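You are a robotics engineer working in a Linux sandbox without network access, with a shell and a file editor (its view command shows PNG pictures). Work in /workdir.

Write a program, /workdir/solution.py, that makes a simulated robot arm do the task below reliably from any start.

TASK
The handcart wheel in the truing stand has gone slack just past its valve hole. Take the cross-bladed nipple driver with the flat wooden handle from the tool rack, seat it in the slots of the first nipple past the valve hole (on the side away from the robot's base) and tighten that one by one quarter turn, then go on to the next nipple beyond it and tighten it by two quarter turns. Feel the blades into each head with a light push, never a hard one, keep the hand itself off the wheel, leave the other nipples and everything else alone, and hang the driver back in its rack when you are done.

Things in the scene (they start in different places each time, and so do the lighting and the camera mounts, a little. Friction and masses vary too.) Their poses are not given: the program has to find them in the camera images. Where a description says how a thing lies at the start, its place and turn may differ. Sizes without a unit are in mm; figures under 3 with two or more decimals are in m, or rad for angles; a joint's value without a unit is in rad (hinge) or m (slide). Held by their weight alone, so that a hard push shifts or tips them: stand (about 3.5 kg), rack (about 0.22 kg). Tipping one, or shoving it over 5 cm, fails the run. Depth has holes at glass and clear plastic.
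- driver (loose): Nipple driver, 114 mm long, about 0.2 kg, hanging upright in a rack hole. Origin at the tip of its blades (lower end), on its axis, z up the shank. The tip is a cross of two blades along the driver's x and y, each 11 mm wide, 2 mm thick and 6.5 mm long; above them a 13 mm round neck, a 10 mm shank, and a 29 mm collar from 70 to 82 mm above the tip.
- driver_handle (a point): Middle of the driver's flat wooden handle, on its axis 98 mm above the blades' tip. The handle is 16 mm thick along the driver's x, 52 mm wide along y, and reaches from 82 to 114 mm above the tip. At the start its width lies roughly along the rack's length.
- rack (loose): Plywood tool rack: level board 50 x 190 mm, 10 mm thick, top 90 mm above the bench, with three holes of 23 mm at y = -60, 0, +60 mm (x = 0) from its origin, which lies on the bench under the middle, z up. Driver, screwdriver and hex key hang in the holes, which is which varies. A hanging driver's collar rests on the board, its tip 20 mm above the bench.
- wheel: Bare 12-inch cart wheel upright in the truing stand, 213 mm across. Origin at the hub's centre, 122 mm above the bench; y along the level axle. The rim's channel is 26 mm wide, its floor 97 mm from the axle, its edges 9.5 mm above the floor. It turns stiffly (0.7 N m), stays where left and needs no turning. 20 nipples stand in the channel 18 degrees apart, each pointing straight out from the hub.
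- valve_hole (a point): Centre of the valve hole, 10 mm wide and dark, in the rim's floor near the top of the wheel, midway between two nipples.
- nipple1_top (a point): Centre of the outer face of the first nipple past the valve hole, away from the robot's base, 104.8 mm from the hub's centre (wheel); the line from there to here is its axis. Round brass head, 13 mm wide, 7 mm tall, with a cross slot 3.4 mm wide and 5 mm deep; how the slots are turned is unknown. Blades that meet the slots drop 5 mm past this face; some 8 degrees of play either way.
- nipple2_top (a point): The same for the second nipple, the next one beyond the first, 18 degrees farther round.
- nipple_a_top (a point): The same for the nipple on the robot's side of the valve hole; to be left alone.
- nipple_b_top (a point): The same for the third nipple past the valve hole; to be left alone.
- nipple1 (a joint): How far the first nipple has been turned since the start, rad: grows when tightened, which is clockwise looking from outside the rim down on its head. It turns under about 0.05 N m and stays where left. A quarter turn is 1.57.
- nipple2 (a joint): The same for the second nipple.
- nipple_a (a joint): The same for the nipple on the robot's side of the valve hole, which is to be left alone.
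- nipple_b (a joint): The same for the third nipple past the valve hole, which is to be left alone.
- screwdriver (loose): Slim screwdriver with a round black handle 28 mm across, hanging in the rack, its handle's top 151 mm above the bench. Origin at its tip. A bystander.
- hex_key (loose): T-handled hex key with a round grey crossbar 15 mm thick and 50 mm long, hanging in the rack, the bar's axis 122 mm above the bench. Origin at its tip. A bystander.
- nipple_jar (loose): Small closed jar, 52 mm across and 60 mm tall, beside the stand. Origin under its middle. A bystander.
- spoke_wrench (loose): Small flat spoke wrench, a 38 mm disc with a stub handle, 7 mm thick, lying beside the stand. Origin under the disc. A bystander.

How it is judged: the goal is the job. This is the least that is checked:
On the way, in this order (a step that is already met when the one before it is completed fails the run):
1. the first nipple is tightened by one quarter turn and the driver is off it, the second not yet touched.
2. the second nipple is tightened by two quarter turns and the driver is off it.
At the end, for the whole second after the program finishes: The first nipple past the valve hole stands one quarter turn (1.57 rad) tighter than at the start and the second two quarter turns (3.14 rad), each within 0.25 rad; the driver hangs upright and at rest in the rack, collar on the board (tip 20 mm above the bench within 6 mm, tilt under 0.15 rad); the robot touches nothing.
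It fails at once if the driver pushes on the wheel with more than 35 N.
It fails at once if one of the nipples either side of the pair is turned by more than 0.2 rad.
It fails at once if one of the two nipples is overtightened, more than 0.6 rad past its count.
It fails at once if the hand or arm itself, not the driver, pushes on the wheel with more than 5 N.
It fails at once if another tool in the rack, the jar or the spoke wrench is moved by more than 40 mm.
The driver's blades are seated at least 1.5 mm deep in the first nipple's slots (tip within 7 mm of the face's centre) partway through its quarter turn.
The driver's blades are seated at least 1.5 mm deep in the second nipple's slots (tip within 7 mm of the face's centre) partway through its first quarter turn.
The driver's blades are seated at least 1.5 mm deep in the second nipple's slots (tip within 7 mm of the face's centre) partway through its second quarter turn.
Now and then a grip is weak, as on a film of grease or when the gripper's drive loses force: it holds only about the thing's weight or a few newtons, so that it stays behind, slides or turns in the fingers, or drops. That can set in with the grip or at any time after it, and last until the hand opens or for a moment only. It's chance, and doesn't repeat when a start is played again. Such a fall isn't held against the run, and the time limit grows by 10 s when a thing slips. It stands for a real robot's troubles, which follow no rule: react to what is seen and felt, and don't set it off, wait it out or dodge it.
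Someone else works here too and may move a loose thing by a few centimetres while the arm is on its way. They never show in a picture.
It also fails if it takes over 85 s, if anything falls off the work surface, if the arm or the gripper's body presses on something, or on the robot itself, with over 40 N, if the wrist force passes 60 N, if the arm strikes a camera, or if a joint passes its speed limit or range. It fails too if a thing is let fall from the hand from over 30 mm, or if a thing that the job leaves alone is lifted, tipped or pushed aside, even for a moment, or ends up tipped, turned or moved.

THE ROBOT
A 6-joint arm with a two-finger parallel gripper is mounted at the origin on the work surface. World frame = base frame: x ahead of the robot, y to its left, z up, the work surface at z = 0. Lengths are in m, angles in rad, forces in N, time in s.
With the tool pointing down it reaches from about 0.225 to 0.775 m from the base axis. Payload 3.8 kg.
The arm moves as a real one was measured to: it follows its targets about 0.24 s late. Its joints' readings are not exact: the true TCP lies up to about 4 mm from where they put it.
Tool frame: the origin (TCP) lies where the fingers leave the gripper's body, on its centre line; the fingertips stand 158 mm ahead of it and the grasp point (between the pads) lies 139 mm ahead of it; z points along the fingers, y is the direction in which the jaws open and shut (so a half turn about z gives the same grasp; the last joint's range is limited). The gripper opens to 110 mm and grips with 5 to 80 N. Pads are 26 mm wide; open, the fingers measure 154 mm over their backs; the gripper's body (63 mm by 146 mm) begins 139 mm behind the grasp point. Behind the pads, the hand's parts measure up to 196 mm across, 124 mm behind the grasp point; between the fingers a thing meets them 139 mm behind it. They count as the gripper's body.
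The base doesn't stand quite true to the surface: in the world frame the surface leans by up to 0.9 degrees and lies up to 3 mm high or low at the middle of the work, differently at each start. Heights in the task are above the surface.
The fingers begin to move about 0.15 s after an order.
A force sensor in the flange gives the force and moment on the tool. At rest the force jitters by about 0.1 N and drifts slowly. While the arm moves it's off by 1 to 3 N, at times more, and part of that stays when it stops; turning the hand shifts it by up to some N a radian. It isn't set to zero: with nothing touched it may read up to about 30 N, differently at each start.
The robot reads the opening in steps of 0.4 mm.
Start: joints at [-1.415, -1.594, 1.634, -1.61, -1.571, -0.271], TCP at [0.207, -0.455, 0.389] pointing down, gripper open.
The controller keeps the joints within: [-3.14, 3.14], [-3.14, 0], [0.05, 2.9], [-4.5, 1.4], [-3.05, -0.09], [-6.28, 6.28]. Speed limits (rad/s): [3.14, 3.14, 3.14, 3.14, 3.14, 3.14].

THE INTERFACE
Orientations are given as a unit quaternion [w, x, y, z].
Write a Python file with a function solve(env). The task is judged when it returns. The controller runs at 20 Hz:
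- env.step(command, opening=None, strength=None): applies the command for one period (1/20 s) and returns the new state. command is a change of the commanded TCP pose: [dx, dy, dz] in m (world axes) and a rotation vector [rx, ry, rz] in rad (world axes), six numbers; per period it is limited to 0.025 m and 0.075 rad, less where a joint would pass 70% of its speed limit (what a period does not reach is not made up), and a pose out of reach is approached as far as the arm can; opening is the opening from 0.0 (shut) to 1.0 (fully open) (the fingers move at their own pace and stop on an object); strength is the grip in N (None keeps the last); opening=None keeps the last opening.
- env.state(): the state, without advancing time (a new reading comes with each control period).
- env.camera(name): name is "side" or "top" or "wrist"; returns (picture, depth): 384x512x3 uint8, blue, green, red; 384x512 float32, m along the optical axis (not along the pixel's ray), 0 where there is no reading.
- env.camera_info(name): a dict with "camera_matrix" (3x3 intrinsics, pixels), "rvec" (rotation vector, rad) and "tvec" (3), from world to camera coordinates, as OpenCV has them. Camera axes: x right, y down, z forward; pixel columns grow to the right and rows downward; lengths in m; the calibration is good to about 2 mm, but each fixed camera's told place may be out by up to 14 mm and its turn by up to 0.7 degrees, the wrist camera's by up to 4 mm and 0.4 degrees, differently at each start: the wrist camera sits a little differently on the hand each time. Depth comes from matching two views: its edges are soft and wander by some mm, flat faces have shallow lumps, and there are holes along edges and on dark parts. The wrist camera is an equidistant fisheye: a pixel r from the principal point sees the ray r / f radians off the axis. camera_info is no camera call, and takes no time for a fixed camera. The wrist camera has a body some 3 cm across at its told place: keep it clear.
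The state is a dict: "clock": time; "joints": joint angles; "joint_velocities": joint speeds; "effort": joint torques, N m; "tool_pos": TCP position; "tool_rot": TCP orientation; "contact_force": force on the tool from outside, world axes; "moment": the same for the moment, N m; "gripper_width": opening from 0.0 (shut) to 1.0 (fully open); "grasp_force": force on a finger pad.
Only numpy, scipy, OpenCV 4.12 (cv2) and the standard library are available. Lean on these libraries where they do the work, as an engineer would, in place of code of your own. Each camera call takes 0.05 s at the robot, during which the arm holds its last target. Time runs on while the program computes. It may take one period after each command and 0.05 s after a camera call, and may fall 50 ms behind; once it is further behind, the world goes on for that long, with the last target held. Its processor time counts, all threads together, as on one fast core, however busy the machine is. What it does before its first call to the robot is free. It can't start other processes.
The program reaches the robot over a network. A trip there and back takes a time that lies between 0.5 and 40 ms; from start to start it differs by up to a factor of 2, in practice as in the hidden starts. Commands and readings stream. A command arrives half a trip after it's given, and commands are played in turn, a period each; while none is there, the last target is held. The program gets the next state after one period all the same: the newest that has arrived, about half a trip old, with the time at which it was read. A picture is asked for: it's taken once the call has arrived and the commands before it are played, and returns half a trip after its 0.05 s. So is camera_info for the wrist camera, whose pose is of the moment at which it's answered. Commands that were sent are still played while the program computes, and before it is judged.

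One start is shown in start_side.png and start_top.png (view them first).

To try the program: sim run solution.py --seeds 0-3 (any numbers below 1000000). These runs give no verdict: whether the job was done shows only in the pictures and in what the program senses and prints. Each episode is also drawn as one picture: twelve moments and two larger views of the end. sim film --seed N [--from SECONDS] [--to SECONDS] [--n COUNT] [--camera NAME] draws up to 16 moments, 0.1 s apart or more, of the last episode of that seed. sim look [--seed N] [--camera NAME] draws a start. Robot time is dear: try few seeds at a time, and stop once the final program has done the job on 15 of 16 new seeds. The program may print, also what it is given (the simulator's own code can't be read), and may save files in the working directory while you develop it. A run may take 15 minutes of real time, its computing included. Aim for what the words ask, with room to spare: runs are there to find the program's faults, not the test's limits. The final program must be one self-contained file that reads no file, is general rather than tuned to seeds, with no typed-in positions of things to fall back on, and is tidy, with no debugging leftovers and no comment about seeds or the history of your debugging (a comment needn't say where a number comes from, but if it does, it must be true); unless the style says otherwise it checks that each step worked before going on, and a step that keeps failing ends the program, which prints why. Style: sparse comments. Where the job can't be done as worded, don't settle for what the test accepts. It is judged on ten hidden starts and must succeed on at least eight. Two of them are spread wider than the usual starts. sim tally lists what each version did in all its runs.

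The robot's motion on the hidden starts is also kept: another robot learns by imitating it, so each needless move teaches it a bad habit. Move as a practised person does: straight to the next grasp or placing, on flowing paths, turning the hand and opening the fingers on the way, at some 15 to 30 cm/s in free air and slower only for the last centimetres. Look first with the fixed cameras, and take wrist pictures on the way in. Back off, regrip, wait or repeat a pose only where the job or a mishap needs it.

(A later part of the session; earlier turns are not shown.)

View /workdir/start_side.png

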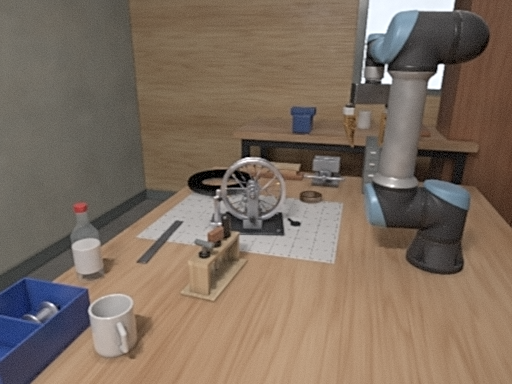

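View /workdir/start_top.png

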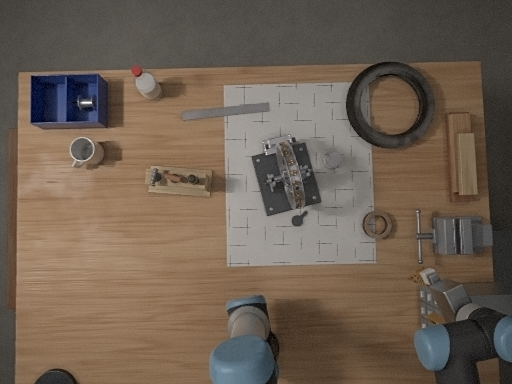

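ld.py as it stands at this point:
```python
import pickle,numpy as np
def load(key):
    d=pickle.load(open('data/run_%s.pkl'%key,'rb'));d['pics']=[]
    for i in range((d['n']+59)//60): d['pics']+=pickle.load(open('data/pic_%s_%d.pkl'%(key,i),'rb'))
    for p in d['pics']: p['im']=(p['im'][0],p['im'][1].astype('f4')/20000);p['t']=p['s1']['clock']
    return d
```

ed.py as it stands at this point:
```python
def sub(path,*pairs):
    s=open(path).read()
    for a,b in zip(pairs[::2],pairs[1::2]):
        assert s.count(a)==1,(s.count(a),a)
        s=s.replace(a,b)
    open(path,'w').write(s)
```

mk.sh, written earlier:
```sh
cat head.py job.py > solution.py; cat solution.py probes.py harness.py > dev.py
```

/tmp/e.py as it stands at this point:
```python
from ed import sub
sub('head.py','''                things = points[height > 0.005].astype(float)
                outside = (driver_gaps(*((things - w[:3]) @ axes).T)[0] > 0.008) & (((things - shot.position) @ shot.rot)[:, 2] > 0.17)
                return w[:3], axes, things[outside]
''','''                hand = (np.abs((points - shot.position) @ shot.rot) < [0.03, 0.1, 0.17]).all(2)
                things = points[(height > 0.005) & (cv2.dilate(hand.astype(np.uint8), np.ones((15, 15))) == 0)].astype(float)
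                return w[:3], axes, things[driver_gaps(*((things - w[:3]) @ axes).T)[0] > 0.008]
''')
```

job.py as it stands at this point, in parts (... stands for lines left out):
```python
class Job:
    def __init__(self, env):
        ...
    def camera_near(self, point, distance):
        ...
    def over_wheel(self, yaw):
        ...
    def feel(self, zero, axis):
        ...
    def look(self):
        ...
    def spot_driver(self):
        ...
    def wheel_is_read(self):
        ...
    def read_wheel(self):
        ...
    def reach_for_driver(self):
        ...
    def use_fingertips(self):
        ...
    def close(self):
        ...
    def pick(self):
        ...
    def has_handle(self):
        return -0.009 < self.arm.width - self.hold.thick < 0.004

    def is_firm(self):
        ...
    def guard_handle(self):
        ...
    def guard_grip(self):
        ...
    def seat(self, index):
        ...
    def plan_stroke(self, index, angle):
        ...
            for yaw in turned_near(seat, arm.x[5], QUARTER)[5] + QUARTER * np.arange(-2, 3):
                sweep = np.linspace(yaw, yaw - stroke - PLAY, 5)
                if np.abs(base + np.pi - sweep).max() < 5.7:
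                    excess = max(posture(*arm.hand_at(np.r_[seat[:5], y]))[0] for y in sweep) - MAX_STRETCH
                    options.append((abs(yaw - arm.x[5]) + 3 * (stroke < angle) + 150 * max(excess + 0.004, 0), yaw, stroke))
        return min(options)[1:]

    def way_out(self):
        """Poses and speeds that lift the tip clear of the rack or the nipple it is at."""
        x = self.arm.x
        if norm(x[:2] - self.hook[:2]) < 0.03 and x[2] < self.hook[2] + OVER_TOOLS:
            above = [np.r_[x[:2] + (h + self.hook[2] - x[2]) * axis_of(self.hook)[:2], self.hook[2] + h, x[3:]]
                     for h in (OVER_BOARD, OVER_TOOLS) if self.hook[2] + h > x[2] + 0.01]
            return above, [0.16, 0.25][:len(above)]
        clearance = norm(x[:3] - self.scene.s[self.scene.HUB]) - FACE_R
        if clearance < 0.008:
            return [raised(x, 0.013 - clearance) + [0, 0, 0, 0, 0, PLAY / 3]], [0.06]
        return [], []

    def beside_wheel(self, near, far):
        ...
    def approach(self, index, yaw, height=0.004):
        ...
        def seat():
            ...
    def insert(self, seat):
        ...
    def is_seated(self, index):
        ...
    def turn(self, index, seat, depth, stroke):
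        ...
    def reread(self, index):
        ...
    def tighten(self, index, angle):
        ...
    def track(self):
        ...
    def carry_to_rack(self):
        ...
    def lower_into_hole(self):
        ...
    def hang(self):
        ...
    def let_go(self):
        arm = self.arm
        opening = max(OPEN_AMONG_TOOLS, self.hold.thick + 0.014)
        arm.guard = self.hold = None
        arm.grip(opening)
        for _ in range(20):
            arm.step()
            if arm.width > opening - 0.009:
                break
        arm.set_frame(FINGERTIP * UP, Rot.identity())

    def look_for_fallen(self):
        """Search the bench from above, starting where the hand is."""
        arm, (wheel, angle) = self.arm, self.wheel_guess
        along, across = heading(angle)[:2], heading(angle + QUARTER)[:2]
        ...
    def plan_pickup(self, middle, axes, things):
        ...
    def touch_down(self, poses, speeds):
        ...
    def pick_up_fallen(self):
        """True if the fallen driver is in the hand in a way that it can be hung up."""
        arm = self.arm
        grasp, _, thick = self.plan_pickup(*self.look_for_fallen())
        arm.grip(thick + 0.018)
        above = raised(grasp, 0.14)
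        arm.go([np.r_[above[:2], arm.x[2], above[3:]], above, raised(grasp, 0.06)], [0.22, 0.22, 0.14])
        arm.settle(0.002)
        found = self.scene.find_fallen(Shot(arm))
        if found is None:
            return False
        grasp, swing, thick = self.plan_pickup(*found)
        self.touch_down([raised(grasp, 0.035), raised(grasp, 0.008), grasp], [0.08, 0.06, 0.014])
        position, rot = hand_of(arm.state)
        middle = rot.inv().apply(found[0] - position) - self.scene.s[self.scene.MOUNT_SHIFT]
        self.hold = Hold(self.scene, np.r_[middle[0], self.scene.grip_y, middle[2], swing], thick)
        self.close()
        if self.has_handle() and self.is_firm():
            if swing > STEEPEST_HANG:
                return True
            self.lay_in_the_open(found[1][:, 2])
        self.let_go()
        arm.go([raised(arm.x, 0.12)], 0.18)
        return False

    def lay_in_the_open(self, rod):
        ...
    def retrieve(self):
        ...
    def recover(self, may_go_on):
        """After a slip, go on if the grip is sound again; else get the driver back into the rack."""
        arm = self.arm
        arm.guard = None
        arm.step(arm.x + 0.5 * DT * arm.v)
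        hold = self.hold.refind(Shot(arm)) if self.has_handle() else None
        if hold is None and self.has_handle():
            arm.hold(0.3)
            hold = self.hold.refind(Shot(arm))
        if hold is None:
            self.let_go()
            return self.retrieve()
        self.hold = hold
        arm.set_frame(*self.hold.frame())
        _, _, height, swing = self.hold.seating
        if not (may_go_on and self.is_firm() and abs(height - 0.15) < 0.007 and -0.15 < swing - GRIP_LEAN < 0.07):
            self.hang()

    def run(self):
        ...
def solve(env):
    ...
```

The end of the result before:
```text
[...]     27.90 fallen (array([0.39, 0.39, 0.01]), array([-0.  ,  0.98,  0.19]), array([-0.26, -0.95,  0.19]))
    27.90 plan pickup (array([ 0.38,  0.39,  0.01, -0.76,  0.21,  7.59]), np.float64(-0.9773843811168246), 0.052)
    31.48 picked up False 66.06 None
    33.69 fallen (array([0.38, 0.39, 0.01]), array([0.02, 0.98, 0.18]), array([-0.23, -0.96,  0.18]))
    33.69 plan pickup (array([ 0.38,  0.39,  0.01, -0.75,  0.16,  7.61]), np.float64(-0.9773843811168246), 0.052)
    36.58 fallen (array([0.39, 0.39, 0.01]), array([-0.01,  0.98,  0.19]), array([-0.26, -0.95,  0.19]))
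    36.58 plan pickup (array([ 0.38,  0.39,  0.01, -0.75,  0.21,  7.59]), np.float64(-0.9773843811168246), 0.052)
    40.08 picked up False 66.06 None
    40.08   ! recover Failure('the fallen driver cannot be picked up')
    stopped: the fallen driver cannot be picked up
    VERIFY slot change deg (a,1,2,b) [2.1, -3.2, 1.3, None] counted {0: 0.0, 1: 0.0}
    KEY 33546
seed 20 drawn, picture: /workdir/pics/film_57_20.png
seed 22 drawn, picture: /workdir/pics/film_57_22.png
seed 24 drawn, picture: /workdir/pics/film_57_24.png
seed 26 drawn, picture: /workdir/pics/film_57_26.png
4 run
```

```bash
cd /workdir && cat > /tmp/w.py <<'E'
from ld import *
import sys
d=load(sys.argv[1])
for s in d['log']:
    if float(sys.argv[2])<s['clock']<float(sys.argv[3]): print('%.2f o=%.2f w=%.1f g=%.0f'%(s['clock'],s['o'],s['gripper_width']*110,s['grasp_force']),np.round(s['contact_force'],1),np.round(s['tool_pos'],4))
E
PYTHONPATH=. python /tmp/w.py 3442 15.3 17; echo; PYTHONPATH=. python /tmp/w.py 3442 24.5 26; echo;  PYTHONPATH=. python /tmp/w.py 47559 18.5 20.1; echo; PYTHONPATH=. python /tmp/w.py 47559 42.3 43.7;echo; PYTHONPATH=. python /tmp/w.py 33546 29.5 31; sim film --seed 24 --from 15 --to 21 --n 12 --camera wrist
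```

```text
15.32 o=0.64 w=69.9 g=0 [ 17.5 -10.6  -0.9] [ 0.6344 -0.171   0.1463]
15.37 o=0.64 w=69.9 g=0 [ 17.7 -11.1  -0.3] [ 0.6329 -0.1696  0.1442]
15.42 o=0.64 w=69.9 g=0 [ 18.3 -10.8  -0.5] [ 0.6315 -0.1685  0.1423]
15.47 o=0.64 w=69.9 g=0 [ 17.5 -10.8  -0.6] [ 0.6303 -0.1675  0.1408]
15.52 o=0.64 w=69.9 g=0 [ 17.4 -10.7  -0.8] [ 0.6293 -0.1666  0.1395]
15.57 o=0.64 w=69.9 g=0 [ 17.5 -10.5  -1.5] [ 0.6284 -0.1659  0.1383]
15.62 o=0.64 w=69.9 g=0 [ 17.3 -10.9  -1.4] [ 0.6276 -0.1653  0.1373]
15.67 o=0.64 w=69.9 g=0 [ 18.  -11.3  -1.1] [ 0.6269 -0.1647  0.1365]
15.72 o=0.64 w=69.9 g=0 [ 17.7 -10.8  -1.1] [ 0.6263 -0.1642  0.1357]
15.77 o=0.64 w=69.9 g=0 [ 17.7 -11.   -0.7] [ 0.6258 -0.1638  0.135 ]
15.82 o=0.64 w=69.9 g=0 [ 17.9 -10.5  -1.2] [ 0.6254 -0.1634  0.1345]
15.87 o=0.64 w=69.9 g=0 [ 17.6 -10.7  -0.9] [ 0.625  -0.1631  0.134 ]
15.92 o=0.64 w=69.9 g=0 [ 17.5 -10.9  -0.6] [ 0.6247 -0.1628  0.1336]
15.97 o=0.64 w=69.9 g=0 [ 17.6 -11.1  -0.5] [ 0.6245 -0.1627  0.1333]
16.02 o=0.64 w=69.9 g=0 [ 17.5 -11.   -1. ] [ 0.6243 -0.1626  0.133 ]
16.07 o=0.64 w=69.9 g=0 [ 17.6 -10.8  -1.1] [ 0.6242 -0.1624  0.1329]
16.12 o=0.64 w=69.9 g=0 [ 17.7 -10.8  -0.7] [ 0.6241 -0.1624  0.1328]
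16.17 o=0.00 w=69.9 g=0 [ 17.8 -10.8  -1. ] [ 0.624  -0.1623  0.1327]
16.22 o=0.00 w=69.9 g=0 [ 17.9 -10.9  -1. ] [ 0.624  -0.1623  0.1326]
16.27 o=0.00 w=69.9 g=0 [ 17.8 -11.   -0.7] [ 0.624  -0.1623  0.1326]
16.32 o=0.00 w=63.3 g=0 [ 17.7 -10.9  -0.9] [ 0.624  -0.1623  0.1326]
16.37 o=0.00 w=47.8 g=79 [ 16.2 -13.7  -1.1] [ 0.624  -0.1622  0.1326]
16.42 o=0.00 w=47.4 g=80 [ 17.9 -11.2  -0.8] [ 0.6239 -0.1622  0.1326]
16.47 o=0.00 w=47.4 g=80 [ 17.9 -11.1  -0.9] [ 0.624  -0.1622  0.1326]
16.52 o=0.00 w=47.4 g=80 [ 17.9 -11.1  -0.6] [ 0.6239 -0.1622  0.1325]
16.57 o=0.00 w=42.5 g=71 [ 18.  -11.   -0.7] [ 0.6239 -0.1622  0.1325]
16.62 o=0.00 w=41.5 g=56 [ 18.  -10.7  -1.4] [ 0.6239 -0.1622  0.1326]
16.67 o=0.60 w=41.8 g=55 [ 17.9 -10.7  -1.8] [ 0.6239 -0.1622  0.1327]
16.72 o=0.60 w=41.8 g=54 [ 17.8 -10.6  -2.1] [ 0.6239 -0.1623  0.133 ]
16.77 o=0.60 w=41.8 g=54 [ 17.6 -10.8  -2.3] [ 0.6239 -0.1622  0.1332]
16.82 o=0.60 w=48.8 g=3 [ 17.6 -10.9  -1.8] [ 0.6239 -0.1622  0.1334]
16.87 o=0.60 w=59.7 g=0 [ 17.7 -11.1  -1.2] [ 0.6239 -0.1622  0.1336]
16.92 o=0.60 w=64.0 g=0 [ 17.7 -11.1  -1. ] [ 0.6239 -0.1622  0.1337]
16.97 o=0.60 w=65.4 g=0 [ 17.7 -11.2  -1.2] [ 0.6239 -0.1623  0.1338]

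24.54 o=0.64 w=69.9 g=0 [ 17.1 -11.   -1.7] [ 0.6357 -0.1718  0.118 ]
24.59 o=0.64 w=69.9 g=0 [ 17.1 -10.8  -1.5] [ 0.6357 -0.1717  0.1179]
24.64 o=0.00 w=69.9 g=0 [ 17.2 -10.7  -1.8] [ 0.6356 -0.1717  0.1178]
24.69 o=0.00 w=69.9 g=0 [ 17.2 -10.6  -1.5] [ 0.6356 -0.1717  0.1178]
24.74 o=0.00 w=69.9 g=0 [ 17.3 -10.8  -1.5] [ 0.6355 -0.1716  0.1177]
24.79 o=0.00 w=63.3 g=0 [ 17.3 -10.9  -1.5] [ 0.6355 -0.1716  0.1177]
24.84 o=0.00 w=47.4 g=35 [ 17.8 -10.6  -1.8] [ 0.6355 -0.1716  0.1178]
24.89 o=0.00 w=39.4 g=80 [ 17.6 -10.4  -1.6] [ 0.6355 -0.1716  0.1177]
24.94 o=0.00 w=38.3 g=80 [ 17.6 -10.7  -1.5] [ 0.6355 -0.1716  0.1177]
24.99 o=0.00 w=38.0 g=80 [ 17.7 -10.4  -1.5] [ 0.6355 -0.1716  0.1177]
25.04 o=0.00 w=37.6 g=80 [ 17.5 -10.5  -1.4] [ 0.6355 -0.1715  0.1177]
25.09 o=0.00 w=37.6 g=80 [ 17.4 -10.4  -1.3] [ 0.6355 -0.1716  0.1177]
25.14 o=0.60 w=37.6 g=80 [ 17.3 -10.5  -1.5] [ 0.6355 -0.1716  0.1177]
25.19 o=0.60 w=37.6 g=80 [ 17.6 -10.4  -1.5] [ 0.6355 -0.1715  0.1177]
25.24 o=0.60 w=37.6 g=80 [ 17.4 -10.5  -1.4] [ 0.6355 -0.1715  0.1177]
25.29 o=0.60 w=44.6 g=8 [ 17.3 -10.6  -1.3] [ 0.6355 -0.1715  0.1177]
25.34 o=0.60 w=57.6 g=0 [ 17.5 -10.7  -1.8] [ 0.6355 -0.1715  0.1177]
25.39 o=0.60 w=63.3 g=0 [ 17.2 -11.   -1.8] [ 0.6355 -0.1716  0.1177]
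25.44 o=0.60 w=65.0 g=0 [ 17.2 -10.9  -1.8] [ 0.6355 -0.1716  0.1177]
25.49 o=0.60 w=65.7 g=0 [ 17.1 -10.6  -1.7] [ 0.6357 -0.1718  0.1179]
25.54 o=0.60 w=65.7 g=0 [ 17.3 -10.1  -2.5] [ 0.6362 -0.1723  0.1185]
25.59 o=0.60 w=66.1 g=0 [ 16.6 -10.4  -2.3] [ 0.6374 -0.1731  0.1196]
25.64 o=0.60 w=66.1 g=0 [ 15.8 -10.6  -2.6] [ 0.6393 -0.1747  0.1215]
25.69 o=0.60 w=66.1 g=0 [16.4 -9.7 -2.6] [ 0.6421 -0.1769  0.1242]
25.74 o=0.60 w=66.1 g=0 [16.3 -9.7 -2.8] [ 0.6456 -0.1797  0.1276]
25.79 o=0.60 w=66.1 g=0 [ 16.3 -10.2  -1.4] [ 0.6499 -0.1832  0.1318]
25.84 o=0.60 w=66.1 g=0 [ 17.2 -10.4  -3.5] [ 0.6549 -0.1872  0.1366]
25.89 o=0.60 w=66.1 g=0 [ 17.2 -10.7  -2. ] [ 0.6604 -0.1917  0.1419]
25.94 o=0.60 w=66.1 g=0 [17.4 -9.7 -1. ] [ 0.6663 -0.1964  0.1476]
25.99 o=0.60 w=66.1 g=0 [18.9 -9.4 -2.3] [ 0.6717 -0.2012  0.1537]

18.52 o=0.00 w=48.1 g=80 [ 2.  -5.2  4.7] [0.5257 0.0662 0.4995]
18.57 o=0.00 w=48.1 g=80 [ 1.  -4.1  4.7] [0.523  0.0814 0.5011]
18.62 o=0.00 w=48.1 g=80 [ 0.5 -3.4  2.9] [0.5201 0.0971 0.5022]
18.67 o=0.00 w=48.1 g=80 [ 0.4 -4.   5.1] [0.5172 0.113  0.5026]
18.72 o=0.00 w=48.1 g=80 [ 1.7 -4.6  3.8] [0.5142 0.129  0.5024]
18.77 o=0.00 w=48.1 g=80 [ 1.2 -2.9  4.2] [0.5112 0.1451 0.5015]
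18.82 o=0.00 w=48.1 g=80 [ 1.2 -2.2  3.8] [0.508  0.1611 0.5001]
18.87 o=0.00 w=48.1 g=80 [ 1.5 -4.   4.5] [0.5049 0.1769 0.498 ]
18.92 o=0.00 w=48.1 g=80 [ 1.6 -4.5  2.7] [0.5017 0.1925 0.4954]
18.97 o=0.00 w=48.1 g=80 [ 2.2 -3.4  4.5] [0.4984 0.2076 0.4922]
19.02 o=0.00 w=48.1 g=80 [ 0.5 -5.1  4.1] [0.4952 0.2223 0.4885]
19.07 o=0.00 w=48.1 g=80 [ 0.2 -3.3  2.5] [0.4919 0.2364 0.4845]
19.12 o=0.00 w=48.1 g=80 [ 1.  -4.7  3. ] [0.4887 0.2499 0.4801]
19.17 o=0.00 w=48.1 g=80 [ 1.2 -3.9  4.6] [0.4855 0.2626 0.4754]
19.22 o=0.00 w=48.1 g=80 [ 2.9 -2.5  4.4] [0.4823 0.2745 0.4706]
19.27 o=0.00 w=48.1 g=80 [ 2.8 -3.5  2.8] [0.4793 0.2856 0.4657]
19.32 o=0.00 w=48.1 g=80 [ 0.9 -3.3  2.6] [0.4763 0.2957 0.4609]
19.37 o=0.00 w=48.1 g=80 [ 1.2 -1.8  3.1] [0.4736 0.3049 0.4561]
19.42 o=0.00 w=48.1 g=80 [ 1.  -2.4  3.3] [0.471  0.3131 0.4517]
19.47 o=0.00 w=48.1 g=80 [ 1.1 -2.3  4.1] [0.4686 0.3204 0.4475]
19.52 o=0.00 w=48.1 g=80 [ 0.6 -1.5  3.4] [0.4665 0.3266 0.4438]
19.57 o=0.00 w=48.1 g=80 [ 1.6 -0.9  3.2] [0.4647 0.3318 0.4405]
19.68 o=0.00 w=47.8 g=21 [ 1.9 -2.4  3.7] [0.4619 0.3394 0.4356]
19.73 o=0.00 w=49.2 g=15 [ 1.1 -3.3  4.1] [0.4611 0.3416 0.4343]
19.77 o=0.00 w=43.2 g=80 [ 0.3 -3.7  3.5] [0.4607 0.3433 0.4333]
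19.88 o=0.00 w=42.2 g=80 [ 0.9 -3.4  4.8] [0.4618 0.3482 0.4308]
19.93 o=0.00 w=42.2 g=80 [-0.4 -4.3  5.6] [0.4631 0.3509 0.4295]
19.98 o=0.60 w=42.2 g=80 [ 0.4 -4.5  4.9] [0.4651 0.3548 0.4278]
20.03 o=0.60 w=42.2 g=80 [ 1.  -4.5  3.6] [0.4676 0.3593 0.4256]
20.08 o=0.60 w=42.2 g=80 [ 2.2 -3.2  3.3] [0.4697 0.3634 0.4235]

42.33 o=0.64 w=69.9 g=0 [-1.3 -0.7  4.4] [0.3762 0.5379 0.1318]
42.38 o=0.64 w=69.9 g=0 [-1.6 -1.   4.6] [0.3762 0.5377 0.1316]
42.43 o=0.64 w=69.9 g=0 [-1.5 -0.7  4.4] [0.3761 0.5376 0.1315]
42.48 o=0.64 w=69.9 g=0 [-1.3 -0.9  4.5] [0.3761 0.5375 0.1314]
42.53 o=0.00 w=69.9 g=0 [-1.5 -0.8  4.4] [0.3761 0.5374 0.1313]
42.58 o=0.00 w=69.9 g=0 [-1.3 -1.1  4.4] [0.3761 0.5374 0.1313]
42.63 o=0.00 w=69.9 g=0 [-1.5 -0.9  4.5] [0.3761 0.5374 0.1313]
42.68 o=0.00 w=63.3 g=0 [-1.4 -0.9  4.5] [0.3761 0.5374 0.1313]
42.73 o=0.00 w=47.4 g=60 [-1.1 -1.2  4.6] [0.3761 0.5374 0.1313]
42.78 o=0.00 w=43.9 g=80 [-1.7 -0.8  4.7] [0.3761 0.5374 0.1313]
42.83 o=0.00 w=43.6 g=80 [-1.4 -1.   4.7] [0.376  0.5374 0.1312]
42.88 o=0.00 w=43.6 g=80 [-1.2 -1.   4.4] [0.376  0.5373 0.1312]
42.93 o=0.00 w=49.2 g=14 [-1.1 -1.2  4.4] [0.3761 0.5373 0.1312]
42.98 o=0.00 w=51.0 g=4 [-1.1 -1.5  4.5] [0.3761 0.5373 0.1313]
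43.03 o=0.00 w=51.0 g=4 [-1.3 -1.2  4. ] [0.3761 0.5373 0.1313]
43.08 o=0.00 w=51.0 g=4 [-1.3 -1.1  3.7] [0.3761 0.5373 0.1315]
43.13 o=0.00 w=51.0 g=4 [-1.6 -1.3  4.1] [0.3761 0.5373 0.1319]
43.18 o=0.00 w=51.0 g=4 [-1.3 -0.8  3.6] [0.3761 0.5373 0.1326]
43.23 o=0.00 w=51.0 g=4 [-1.6 -1.3  3.2] [0.3761 0.5373 0.1336]
43.28 o=0.00 w=50.6 g=4 [-1.4 -1.1  2.5] [0.376  0.5373 0.1349]
43.33 o=0.00 w=50.3 g=4 [-1.6 -1.4  2.4] [0.3761 0.5373 0.1364]
43.38 o=0.00 w=49.9 g=4 [-1.6 -1.4  3. ] [0.376  0.5373 0.1383]
43.43 o=0.00 w=49.2 g=4 [-1.7 -1.5  3.3] [0.3761 0.5374 0.1403]
43.48 o=0.00 w=47.4 g=4 [-1.1 -1.5  3.3] [0.3762 0.5378 0.1426]
43.53 o=0.00 w=30.9 g=1 [-2.5 -0.8  3.3] [0.3765 0.539  0.1452]
43.58 o=0.00 w=10.9 g=0 [-2.2 -2.   3.7] [0.3775 0.5414 0.1483]
43.63 o=0.60 w=3.9 g=0 [-3.1 -1.4  4.3] [0.3788 0.545  0.1516]
43.68 o=0.60 w=1.4 g=0 [-2.2 -0.1  3.8] [0.3803 0.5491 0.155 ]

29.53 o=0.64 w=69.9 g=0 [ 6.5 -4.7 -6. ] [0.4139 0.4972 0.1262]
29.58 o=0.64 w=69.9 g=0 [ 6.8 -4.9 -5.5] [0.4138 0.4967 0.1257]
29.63 o=0.64 w=69.9 g=0 [ 6.9 -4.7 -6.1] [0.4136 0.4962 0.1252]
29.68 o=0.64 w=69.9 g=0 [ 6.4 -4.6 -5.4] [0.4135 0.4959 0.1249]
29.73 o=0.64 w=69.9 g=0 [ 6.5 -4.6 -5.6] [0.4134 0.4956 0.1246]
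29.78 o=0.64 w=69.9 g=0 [ 6.4 -4.6 -5.6] [0.4134 0.4954 0.1244]
29.83 o=0.64 w=69.9 g=0 [ 6.4 -4.5 -5.7] [0.4133 0.4953 0.1243]
29.88 o=0.64 w=69.9 g=0 [ 6.3 -4.5 -5.7] [0.4133 0.4952 0.1242]
29.93 o=0.00 w=69.9 g=0 [ 6.3 -4.4 -5.9] [0.4133 0.4952 0.1241]
29.98 o=0.00 w=69.9 g=0 [ 6.3 -4.6 -5.7] [0.4133 0.4951 0.1241]
30.03 o=0.00 w=69.9 g=0 [ 6.2 -4.3 -5.7] [0.4133 0.4951 0.1241]
30.08 o=0.00 w=63.3 g=0 [ 6.4 -4.6 -5.8] [0.4133 0.4951 0.1241]
30.13 o=0.00 w=47.4 g=41 [ 5.4 -4.3 -5.7] [0.4133 0.4951 0.124 ]
30.18 o=0.00 w=41.1 g=80 [ 6.2 -4.3 -5.6] [0.4132 0.4951 0.124 ]
30.23 o=0.00 w=40.1 g=80 [ 6.  -4.4 -5.6] [0.4132 0.4951 0.124 ]
30.28 o=0.00 w=40.1 g=80 [ 6.1 -4.3 -5.7] [0.4132 0.4951 0.124 ]
30.33 o=0.00 w=39.7 g=80 [ 6.  -4.4 -5.4] [0.4132 0.4951 0.124 ]
30.38 o=0.60 w=39.7 g=80 [ 6.1 -4.3 -5.7] [0.4132 0.4951 0.124 ]
30.43 o=0.60 w=39.7 g=80 [ 6.  -4.5 -5.4] [0.4132 0.4951 0.124 ]
30.48 o=0.60 w=39.7 g=80 [ 6.1 -4.5 -5.4] [0.4132 0.4951 0.124 ]
30.53 o=0.60 w=47.1 g=7 [ 6.5 -4.7 -5.4] [0.4132 0.4951 0.124 ]
30.58 o=0.60 w=58.7 g=0 [ 6.5 -4.6 -5.7] [0.4132 0.4951 0.124 ]
30.63 o=0.60 w=63.6 g=0 [ 6.6 -4.9 -5.9] [0.4133 0.495  0.124 ]
30.68 o=0.60 w=65.0 g=0 [ 6.4 -4.7 -5.7] [0.4133 0.4951 0.124 ]
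30.73 o=0.60 w=65.7 g=0 [ 6.2 -5.  -6. ] [0.4133 0.4953 0.1242]
30.78 o=0.60 w=66.1 g=0 [ 6.7 -5.1 -6.3] [0.4134 0.4959 0.1249]
30.83 o=0.60 w=66.1 g=0 [ 6.3 -5.8 -6.7] [0.4138 0.4972 0.1262]
30.88 o=0.60 w=66.1 g=0 [ 5.6 -5.7 -7.1] [0.4145 0.4993 0.1283]
30.93 o=0.60 w=66.1 g=0 [ 5.1 -5.1 -6.2] [0.4153 0.5022 0.1314]
30.98 o=0.60 w=66.1 g=0 [ 5.5 -5.1 -6.5] [0.4164 0.5061 0.1353]
picture: /workdir/pics/part_2_24.png
```

View /workdir/pics/part_2_24.png

```bash
cd /workdir && sim film --seed 26 --from 28.5 --to 31.2 --n 9 --camera wrist
```

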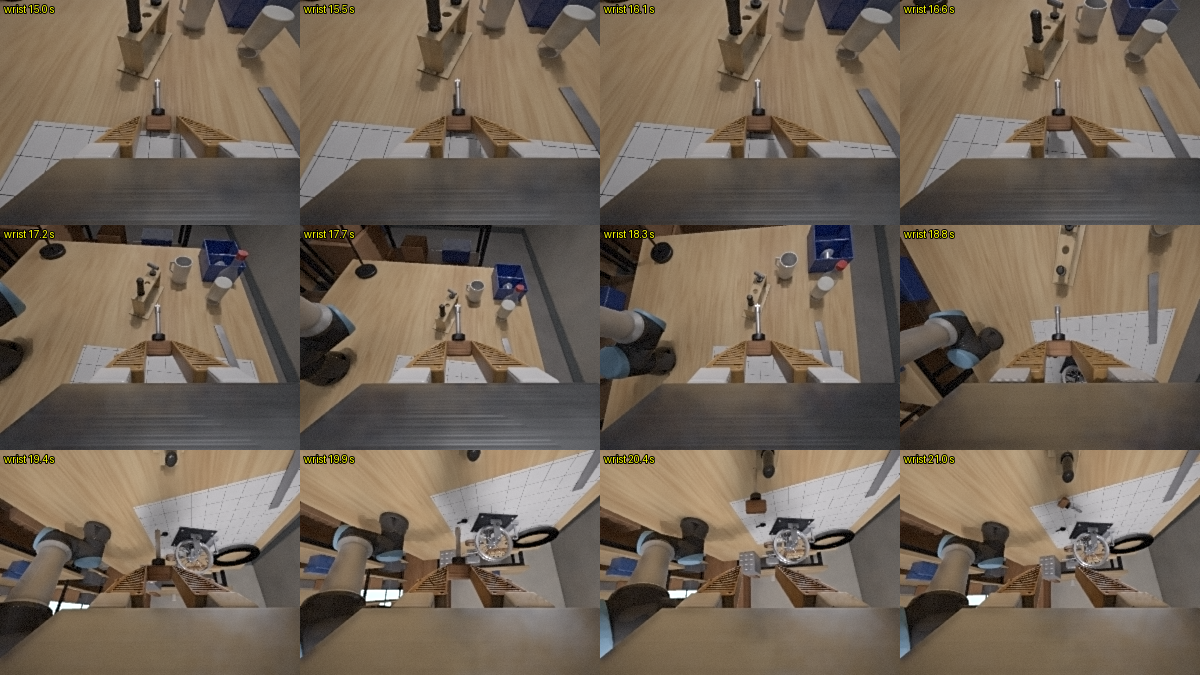

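```text
picture: /workdir/pics/part_3_26.png
```

```bash
cd /workdir && cat > /tmp/e.py <<'E'
from ed import sub
sub('head.py','''                hand = (np.abs((points - shot.position) @ shot.rot) < [0.03, 0.1, 0.17]).all(2)
                things = points[(height > 0.005) & (cv2.dilate(hand.astype(np.uint8), np.ones((15, 15))) == 0)].astype(float)
''','''                hand = (np.abs((points - shot.position) @ shot.rot) < [0.03, 0.1, 0.17]).all(2)
                clear_of_hand = cv2.dilate(hand.astype(np.uint8), np.ones((15, 15))) == 0
                smooth = cv2.morphologyEx(shot.depth, cv2.MORPH_GRADIENT, np.ones((3, 3))) < 0.04
                things = points[(height > 0.005) & clear_of_hand & smooth].astype(float)
''')
sub('job.py','''        return -0.009 < self.arm.width - self.hold.thick < 0.004
''','''        return 0.4 * self.hold.thick < self.arm.width < self.hold.thick + 0.004
''','''        grasp, _, thick = self.plan_pickup(*self.look_for_fallen())
''','''        middle, axes, things = self.look_for_fallen()
        grasp, _, thick = self.plan_pickup(middle, axes, things)
''','''        grasp, swing, thick = self.plan_pickup(*found)
''','''        middle, axes, things = found[0], found[1], np.r_[found[2], things[norm(things - middle) > 0.04]]
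        grasp, swing, thick = self.plan_pickup(middle, axes, things)
''','''rot.inv().apply(found[0] - position)''','''rot.inv().apply(middle - position)''',
'''self.lay_in_the_open(found[1][:, 2])''','''self.lay_in_the_open(axes[:, 2])''',
'''        hold = self.hold.refind(Shot(arm)) if self.has_handle() else None
        if hold is None and self.has_handle():
            arm.hold(0.3)
            hold = self.hold.refind(Shot(arm))
        if hold is None:
            self.let_go()
''','''        hold = None
        for _ in range(TRIES):
            if self.has_handle():
                hold = self.hold.refind(Shot(arm))
            if hold or arm.width < 0.002:
                break
            arm.hold(0.25)
        if hold is None:
            if arm.state["grasp_force"] > 1 and arm.width > 0.002 and not self.at_rack(0.03):
                raise Failure("the driver is askew in the fingers and cannot be made out")
            self.let_go()
''','''    def way_out(self):''','''    def at_rack(self, height):
        """Whether the tip is at its hole, lifted by less than height."""
        return norm(self.arm.x[:2] - self.hook[:2]) < 0.03 and self.arm.x[2] < self.hook[2] + height

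    def way_out(self):''','''        if norm(x[:2] - self.hook[:2]) < 0.03 and x[2] < self.hook[2] + OVER_TOOLS:
''','''        if self.at_rack(OVER_TOOLS):
''','self.at_rack(0.03)','self.at_rack(0.05)')
E
PYTHONPATH=. python /tmp/e.py; sh mk.sh; cat dev.py drop.py dropx.py > dev2.py; sim run dev2.py --seeds 20,24,26 | grep -v -E "printed|holes"
```

```text
seed 20: ran (80.68 s, 0.49 s of it while the program computed)
  peaks (forces smoothed over 0.04 s; joint_speed as a share of its limit): {'wrist_N': 7.42, 'joint_speed': 0.5}
    2.72 wheel [ 0.52 -0.27  0.13] first 0 lean2 13 gaps [(7, -0.79), (7, 0.08), (7, 0.04)] votes [7, 7]
    5.95 pick [0.64 0.2  4.91] seating [  -1.17    0.98  151.12 -226.89] [-0.42  0.   -0.32 13.18] 636 bias 1.07 w 13.35 79.99
    8.81   moved [-35.63   0.    -6.66 575.2 ] (np.int64(0), np.int64(59)) w 17.57 0.0
    8.81   ! approach Slip('the driver has moved in the fingers')
    the driver has moved in the fingers
    8.93   refind None
    8.86 DROPPED
    10.98 fallen (array([ 0.54, -0.09,  0.02]), array([0.  , 0.99, 0.16]), array([-0.76,  0.63,  0.16]))
    10.98 plan pickup (array([ 0.54, -0.09,  0.01, -0.01, -0.01,  5.59]), np.float64(-1.7453292519943295), 0.052)
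    13.78 fallen (array([ 0.54, -0.09,  0.02]), array([-0.01,  0.98,  0.18]), array([-0.76,  0.62,  0.18]))
    13.78 plan pickup (array([ 0.54, -0.09,  0.01,  0.01, -0.  ,  5.6 ]), np.float64(-1.7453292519943295), 0.052)
    24.53 picked up False 66.06 None
    25.75 fallen (array([0.46, 0.2 , 0.01]), array([0.01, 0.98, 0.19]), array([ 0.28, -0.94,  0.19]))
    25.75 plan pickup (array([ 0.46,  0.19,  0.02, -0.75, -0.24,  1.86]), np.float64(-0.9773843811168246), 0.052)
    34.84 fallen (array([0.46, 0.2 , 0.01]), array([0.01, 0.98, 0.2 ]), array([ 0.26, -0.94,  0.2 ]))
    34.84 plan pickup (array([ 0.46,  0.19,  0.02, -0.76, -0.22,  1.84]), np.float64(-0.9773843811168246), 0.052)
    37.14 picked up True 47.09 [   3.6     0.98  157.57 -977.38]
    44.33 hole [-1.34  2.95 -0.09]
    47.03 lowered True [ 0.15 -0.11 -3.23]
    48.28 recovered
    52.15 pick [0.64 0.2  0.3 ] seating [  -0.9     0.98  151.16 -226.89] [-0.28  0.   -0.15  3.18] 611 bias 1.2 w 13.35 79.99
    56.01 hover mount [ 1.91 -0.35  0.28] tip [-23.02  -0.25 245.84] shift [0.5 0.5] yaw 0.04 mis 0.07
    57.81 insert 5.35 at [-0.01 -0.06  5.82]
    60.02 turned err [-0.04  0.27  4.23] mount [ 1.99 -0.46  1.04]
    63.83 hover mount [ 1.8  -0.6   2.28] tip [-23.12  -0.39 247.85] shift [0.5 0.5] yaw 0.67 mis 0.01
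    65.58 insert 5.04 at [0.09 0.1  5.47]
    69.35 turned err [-0.    0.07  4.67] mount [ 1.85 -0.66  2.15]
    72.87 hole [ 0.    1.55 -2.05]
    75.22 lowered True [ 0.13 -0.02  0.08]
    76.12 DONE
    VERIFY slot change deg (a,1,2,b) [None, 0.9, -1.9, None] counted {0: 1.57, 1: 3.14}
    KEY 3442
seed 24: ran (38.04 s, 0.24 s of it while the program computed)
  peaks (forces smoothed over 0.04 s; joint_speed as a share of its limit): {'wrist_N': 11.2, 'joint_speed': 0.46}
    2.55 wheel [ 0.52 -0.21  0.12] first 0 lean2 14 gaps [(6, 0.09), (7, -0.79), (7, 0.16), (4, 0.08)] votes [7, 7]
    6.20 pick [0.49 0.34 4.38] seating [  -4.5     4.78  151.33 -226.89] [-0.47  0.   -1.37 24.96] 615 bias 0.37 w 13.35 79.99
    8.13 DROPPED
    8.18   ! approach Slip('the grip has gone weak')
    the grip has gone weak
    8.29   refind None
    10.12 fallen (array([0.54, 0.1 , 0.01]), array([-0.05,  0.98,  0.18]), array([-0.11,  0.98,  0.18]))
    10.12 plan pickup (array([0.54, 0.11, 0.02, 0.66, 0.02, 4.83]), np.float64(-1.0995574287564276), 0.052)
    13.11 fallen (array([0.54, 0.11, 0.01]), array([-0.01,  0.98,  0.2 ]), array([-0.1 ,  0.97,  0.2 ]))
    13.11 plan pickup (array([0.53, 0.11, 0.01, 0.67, 0.06, 4.82]), np.float64(-1.0995574287564276), 0.052)
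    15.47 picked up True 48.14 [   -0.15     4.78   157.3  -1099.56]
    23.02 hole [-0.32  1.7   0.35]
    23.47 lowered False [-0.66 -1.18 71.9 ]
    27.28 hole [-0.34  1.83  0.64]
    27.73 lowered False [-0.7  -1.13 71.73]
    31.56 hole [-0.69  1.92 -0.03]
    32.01 lowered False [-0.71 -1.2  72.04]
    35.83 hole [-0.56  1.68 -0.28]
    36.23 lowered False [-0.67 -1.14 72.68]
    36.73   ! recover Failure('the driver will not go into its hole')
    stopped: the driver will not go into its hole
    KEY 47559
seed 26: ran (72.44 s, 0.58 s of it while the program computed)
  peaks (forces smoothed over 0.04 s; joint_speed as a share of its limit): {'wrist_N': 8.75, 'joint_speed': 0.52}
    2.30 wheel [ 0.44 -0.24  0.13] first 0 lean2 18 gaps [(1, 0.1), (5, 0.06), (7, -0.6), (6, 0.08), (3, 0.06)] votes [7, 5]
    5.61 pick [0.54 0.3  4.38] seating [   0.95    1.58  151.57 -226.89] [-1.3   0.   -0.28 11.23] 652 bias 1.47 w 13.35 80.0
    7.88 DROPPED
    7.93   ! approach Slip('the grip has gone weak')
    the grip has gone weak
    8.05   refind None
    9.87 fallen (array([ 0.54, -0.09,  0.01]), array([0.04, 0.98, 0.17]), array([-0.54,  0.82,  0.17]))
    9.87 plan pickup (array([ 0.54, -0.09,  0.01, -0.02,  0.04,  5.3 ]), np.float64(-1.7453292519943295), 0.052)
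    13.07 fallen (array([ 0.54, -0.1 ,  0.01]), array([0.  , 0.98, 0.18]), array([-0.49,  0.85,  0.18]))
    13.07 plan pickup (array([ 0.54, -0.1 ,  0.01,  0.01,  0.01,  5.24]), np.float64(-1.7453292519943295), 0.052)
    23.64 picked up False 66.06 None
    24.91 fallen (array([0.38, 0.39, 0.01]), array([0.01, 0.98, 0.18]), array([-0.23, -0.96,  0.18]))
    24.91 plan pickup (array([ 0.38,  0.39,  0.01, -0.76,  0.17,  7.62]), np.float64(-0.9773843811168246), 0.052)
    27.92 fallen (array([0.39, 0.39, 0.01]), array([-0.01,  0.98,  0.19]), array([-0.25, -0.95,  0.19]))
    27.92 plan pickup (array([ 0.38,  0.39,  0.01, -0.76,  0.21,  7.6 ]), np.float64(-0.9773843811168246), 0.052)
    30.17 picked up True 47.44 [   6.25    1.58  157.62 -977.38]
    37.48 hole [0.81 2.56 0.81]
    40.13 lowered True [-0.06 -0.08 -2.15]
    41.38 recovered
    45.19 pick [0.54 0.3  6.01] seating [   1.42    1.58  151.1  -226.89] [-0.65  0.   -0.28  1.26] 651 bias 1.12 w 13.35 79.99
    49.29 hover mount [-1.11 -1.25 -1.11] tip [-22.62  -0.63 244.21] shift [0.25 1.25] yaw 5.35 mis 0.08
    51.09 insert 5.3 at [0.75 0.15 5.68]
    53.33 turned err [ 0.02 -0.09  3.58] mount [-0.94 -1.02  0.22]
    55.14 hover mount [-1.2  -1.03  1.44] tip [-22.58  -0.44 246.74] shift [0.25 1.25] yaw 3.04 mis 0.0
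    56.89 insert 4.76 at [0.2  0.03 5.31]
    60.52 turned err [-0.16  0.23  3.55] mount [-1.48 -0.9   2.18]
    64.25 hole [-0.41 -0.04 -1.82]
    66.60 lowered True [-0.01 -0.06 -0.  ]
    67.52 DONE
    VERIFY slot change deg (a,1,2,b) [1.3, -0.1, None, None] counted {0: 1.57, 1: 3.14}
    KEY 33546
seed 20 drawn, picture: /workdir/pics/film_60_20.png
seed 24 drawn, picture: /workdir/pics/film_60_24.png
seed 26 drawn, picture: /workdir/pics/film_60_26.png
3 run
```

```bash
cd /workdir && PYTHONPATH=. python /tmp/w.py 47559 22.6 24.2; echo;PYTHONPATH=. python /tmp/w.py 47559 26.9 28.2; sim film --seed 24 --from 22.5 --to 24 --n 4 --camera side
```

```text
22.62 o=0.00 w=40.8 g=80 [ 0.6 -3.4  4.3] [0.5098 0.4579 0.2795]
22.67 o=0.00 w=40.8 g=80 [ 0.8 -3.3  4.3] [0.5098 0.4579 0.2795]
22.72 o=0.00 w=40.8 g=80 [ 0.7 -3.3  4.4] [0.5098 0.4579 0.2795]
22.77 o=0.00 w=40.8 g=80 [ 0.7 -3.3  4.3] [0.5098 0.4579 0.2795]
22.82 o=0.00 w=40.8 g=80 [ 0.6 -3.1  4.4] [0.5098 0.4579 0.2795]
22.87 o=0.00 w=40.8 g=80 [ 0.7 -3.3  4.6] [0.5098 0.4579 0.2794]
22.92 o=0.00 w=40.8 g=80 [ 0.9 -3.4  4.3] [0.5098 0.4579 0.2795]
22.97 o=0.00 w=40.8 g=80 [ 0.7 -3.4  4.3] [0.5098 0.4579 0.2795]
23.02 o=0.00 w=40.8 g=80 [ 0.5 -3.1  4.3] [0.5098 0.4579 0.2795]
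23.07 o=0.00 w=40.8 g=80 [ 0.9 -3.1  4.5] [0.5098 0.4579 0.2795]
23.12 o=0.00 w=40.8 g=80 [ 0.8 -3.4  5.1] [0.5098 0.4579 0.2793]
23.17 o=0.00 w=40.8 g=80 [ 0.9 -3.2  4.9] [0.51   0.458  0.2785]
23.22 o=0.00 w=40.8 g=80 [ 1.  -2.9  4.8] [0.5102 0.4582 0.2773]
23.27 o=0.00 w=40.8 g=80 [ 1.  -3.4  4.2] [0.5105 0.4584 0.2761]
23.32 o=0.00 w=40.8 g=80 [ 1.  -3.5  4.2] [0.5106 0.4585 0.2752]
23.37 o=0.00 w=40.8 g=80 [ 0.5 -3.3  4.1] [0.5108 0.4586 0.2742]
23.42 o=0.00 w=40.8 g=80 [ 0.3 -3.1 10.7] [0.511  0.4587 0.2733]
23.47 o=0.00 w=40.8 g=80 [ 0.1 -2.2 14.8] [0.5111 0.4587 0.2727]
23.52 o=0.00 w=40.8 g=80 [-0.1 -2.  17.1] [0.5111 0.4588 0.2723]
23.57 o=0.00 w=40.8 g=80 [ 0.3 -2.3 12.3] [0.5111 0.4587 0.2724]
23.62 o=0.00 w=40.8 g=80 [ 1.  -3.2  3.2] [0.5109 0.4587 0.2734]
23.67 o=0.00 w=40.8 g=80 [ 1.8 -3.3  2.8] [0.5104 0.4584 0.2758]
23.72 o=0.00 w=40.8 g=80 [ 1.8 -2.7  2.4] [0.5095 0.4577 0.2799]
23.77 o=0.00 w=40.8 g=80 [ 0.7 -2.4  3.1] [0.5083 0.4568 0.2854]
23.82 o=0.00 w=40.8 g=80 [ 0.9 -2.9  3. ] [0.5068 0.4558 0.2918]
23.87 o=0.00 w=40.8 g=80 [ 1.6 -2.7  4.2] [0.5052 0.4546 0.2988]
23.92 o=0.00 w=40.8 g=80 [ 1.9 -2.7  4.8] [0.5034 0.4533 0.3059]
23.97 o=0.00 w=40.8 g=80 [ 0.7 -3.5  4.6] [0.5016 0.4521 0.3127]
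24.02 o=0.00 w=40.4 g=80 [ 0.8 -3.   4.1] [0.5001 0.451  0.3187]
24.07 o=0.00 w=40.4 g=80 [-0.1 -2.7  4.7] [0.4988 0.45   0.3235]
24.12 o=0.00 w=40.4 g=80 [-0.1 -3.6  4.3] [0.4977 0.4493 0.3273]

26.93 o=0.00 w=40.8 g=80 [ 0.9 -3.4  5. ] [0.5096 0.458  0.28  ]
26.98 o=0.00 w=40.8 g=80 [ 0.7 -3.3  4.9] [0.5096 0.458  0.28  ]
27.03 o=0.00 w=40.8 g=80 [ 0.9 -3.5  4.9] [0.5096 0.458  0.28  ]
27.08 o=0.00 w=40.8 g=80 [ 0.7 -3.2  4.8] [0.5096 0.458  0.2799]
27.13 o=0.00 w=40.8 g=80 [ 0.9 -3.3  5.1] [0.5096 0.458  0.28  ]
27.18 o=0.00 w=40.8 g=80 [ 0.9 -3.3  5. ] [0.5096 0.458  0.2799]
27.23 o=0.00 w=40.8 g=80 [ 0.7 -3.2  5. ] [0.5096 0.458  0.28  ]
27.28 o=0.00 w=40.8 g=80 [ 1.  -3.2  4.9] [0.5096 0.458  0.2799]
27.33 o=0.00 w=40.8 g=80 [ 0.8 -3.   4.7] [0.5096 0.458  0.28  ]
27.38 o=0.00 w=40.8 g=80 [ 0.5 -3.4  5.6] [0.5096 0.4581 0.2798]
27.43 o=0.00 w=40.8 g=80 [ 0.3 -2.8  5. ] [0.5098 0.4582 0.279 ]
27.48 o=0.00 w=40.8 g=80 [ 0.2 -3.1  4.4] [0.51   0.4583 0.2777]
27.53 o=0.00 w=40.8 g=80 [ 0.3 -3.4  4.8] [0.5103 0.4585 0.2766]
27.58 o=0.00 w=40.8 g=80 [ 0.4 -2.9  4.5] [0.5104 0.4586 0.2757]
27.63 o=0.00 w=40.8 g=80 [ 0.8 -3.3  4.5] [0.5106 0.4588 0.2747]
27.68 o=0.00 w=40.8 g=80 [ 1.  -2.9  8. ] [0.5108 0.4588 0.2737]
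27.73 o=0.00 w=40.8 g=80 [ 0.8 -2.4 13.5] [0.5109 0.4589 0.273 ]
27.78 o=0.00 w=40.8 g=80 [ 0.6 -2.3 15.5] [0.5109 0.4589 0.2726]
27.83 o=0.00 w=40.8 g=80 [ 0.6 -2.6 11.4] [0.5109 0.4589 0.2727]
27.88 o=0.00 w=40.8 g=80 [ 0.5 -3.5  3.9] [0.5107 0.4588 0.2737]
27.93 o=0.00 w=40.8 g=80 [ 1.  -4.4  2.9] [0.5102 0.4585 0.2761]
27.98 o=0.00 w=40.8 g=80 [ 0.8 -3.1  2.6] [0.5093 0.4578 0.2802]
28.03 o=0.00 w=40.8 g=80 [ 0.6 -3.2  3.7] [0.5081 0.457  0.2856]
28.08 o=0.00 w=40.8 g=80 [ 0.5 -3.7  3.3] [0.5067 0.4559 0.292 ]
28.13 o=0.00 w=40.8 g=80 [-0.2 -3.6  3.3] [0.505  0.4547 0.299 ]
28.18 o=0.00 w=40.8 g=80 [ 1.1 -4.1  3.8] [0.5032 0.4535 0.3062]
picture: /workdir/pics/part_4_24.png
```

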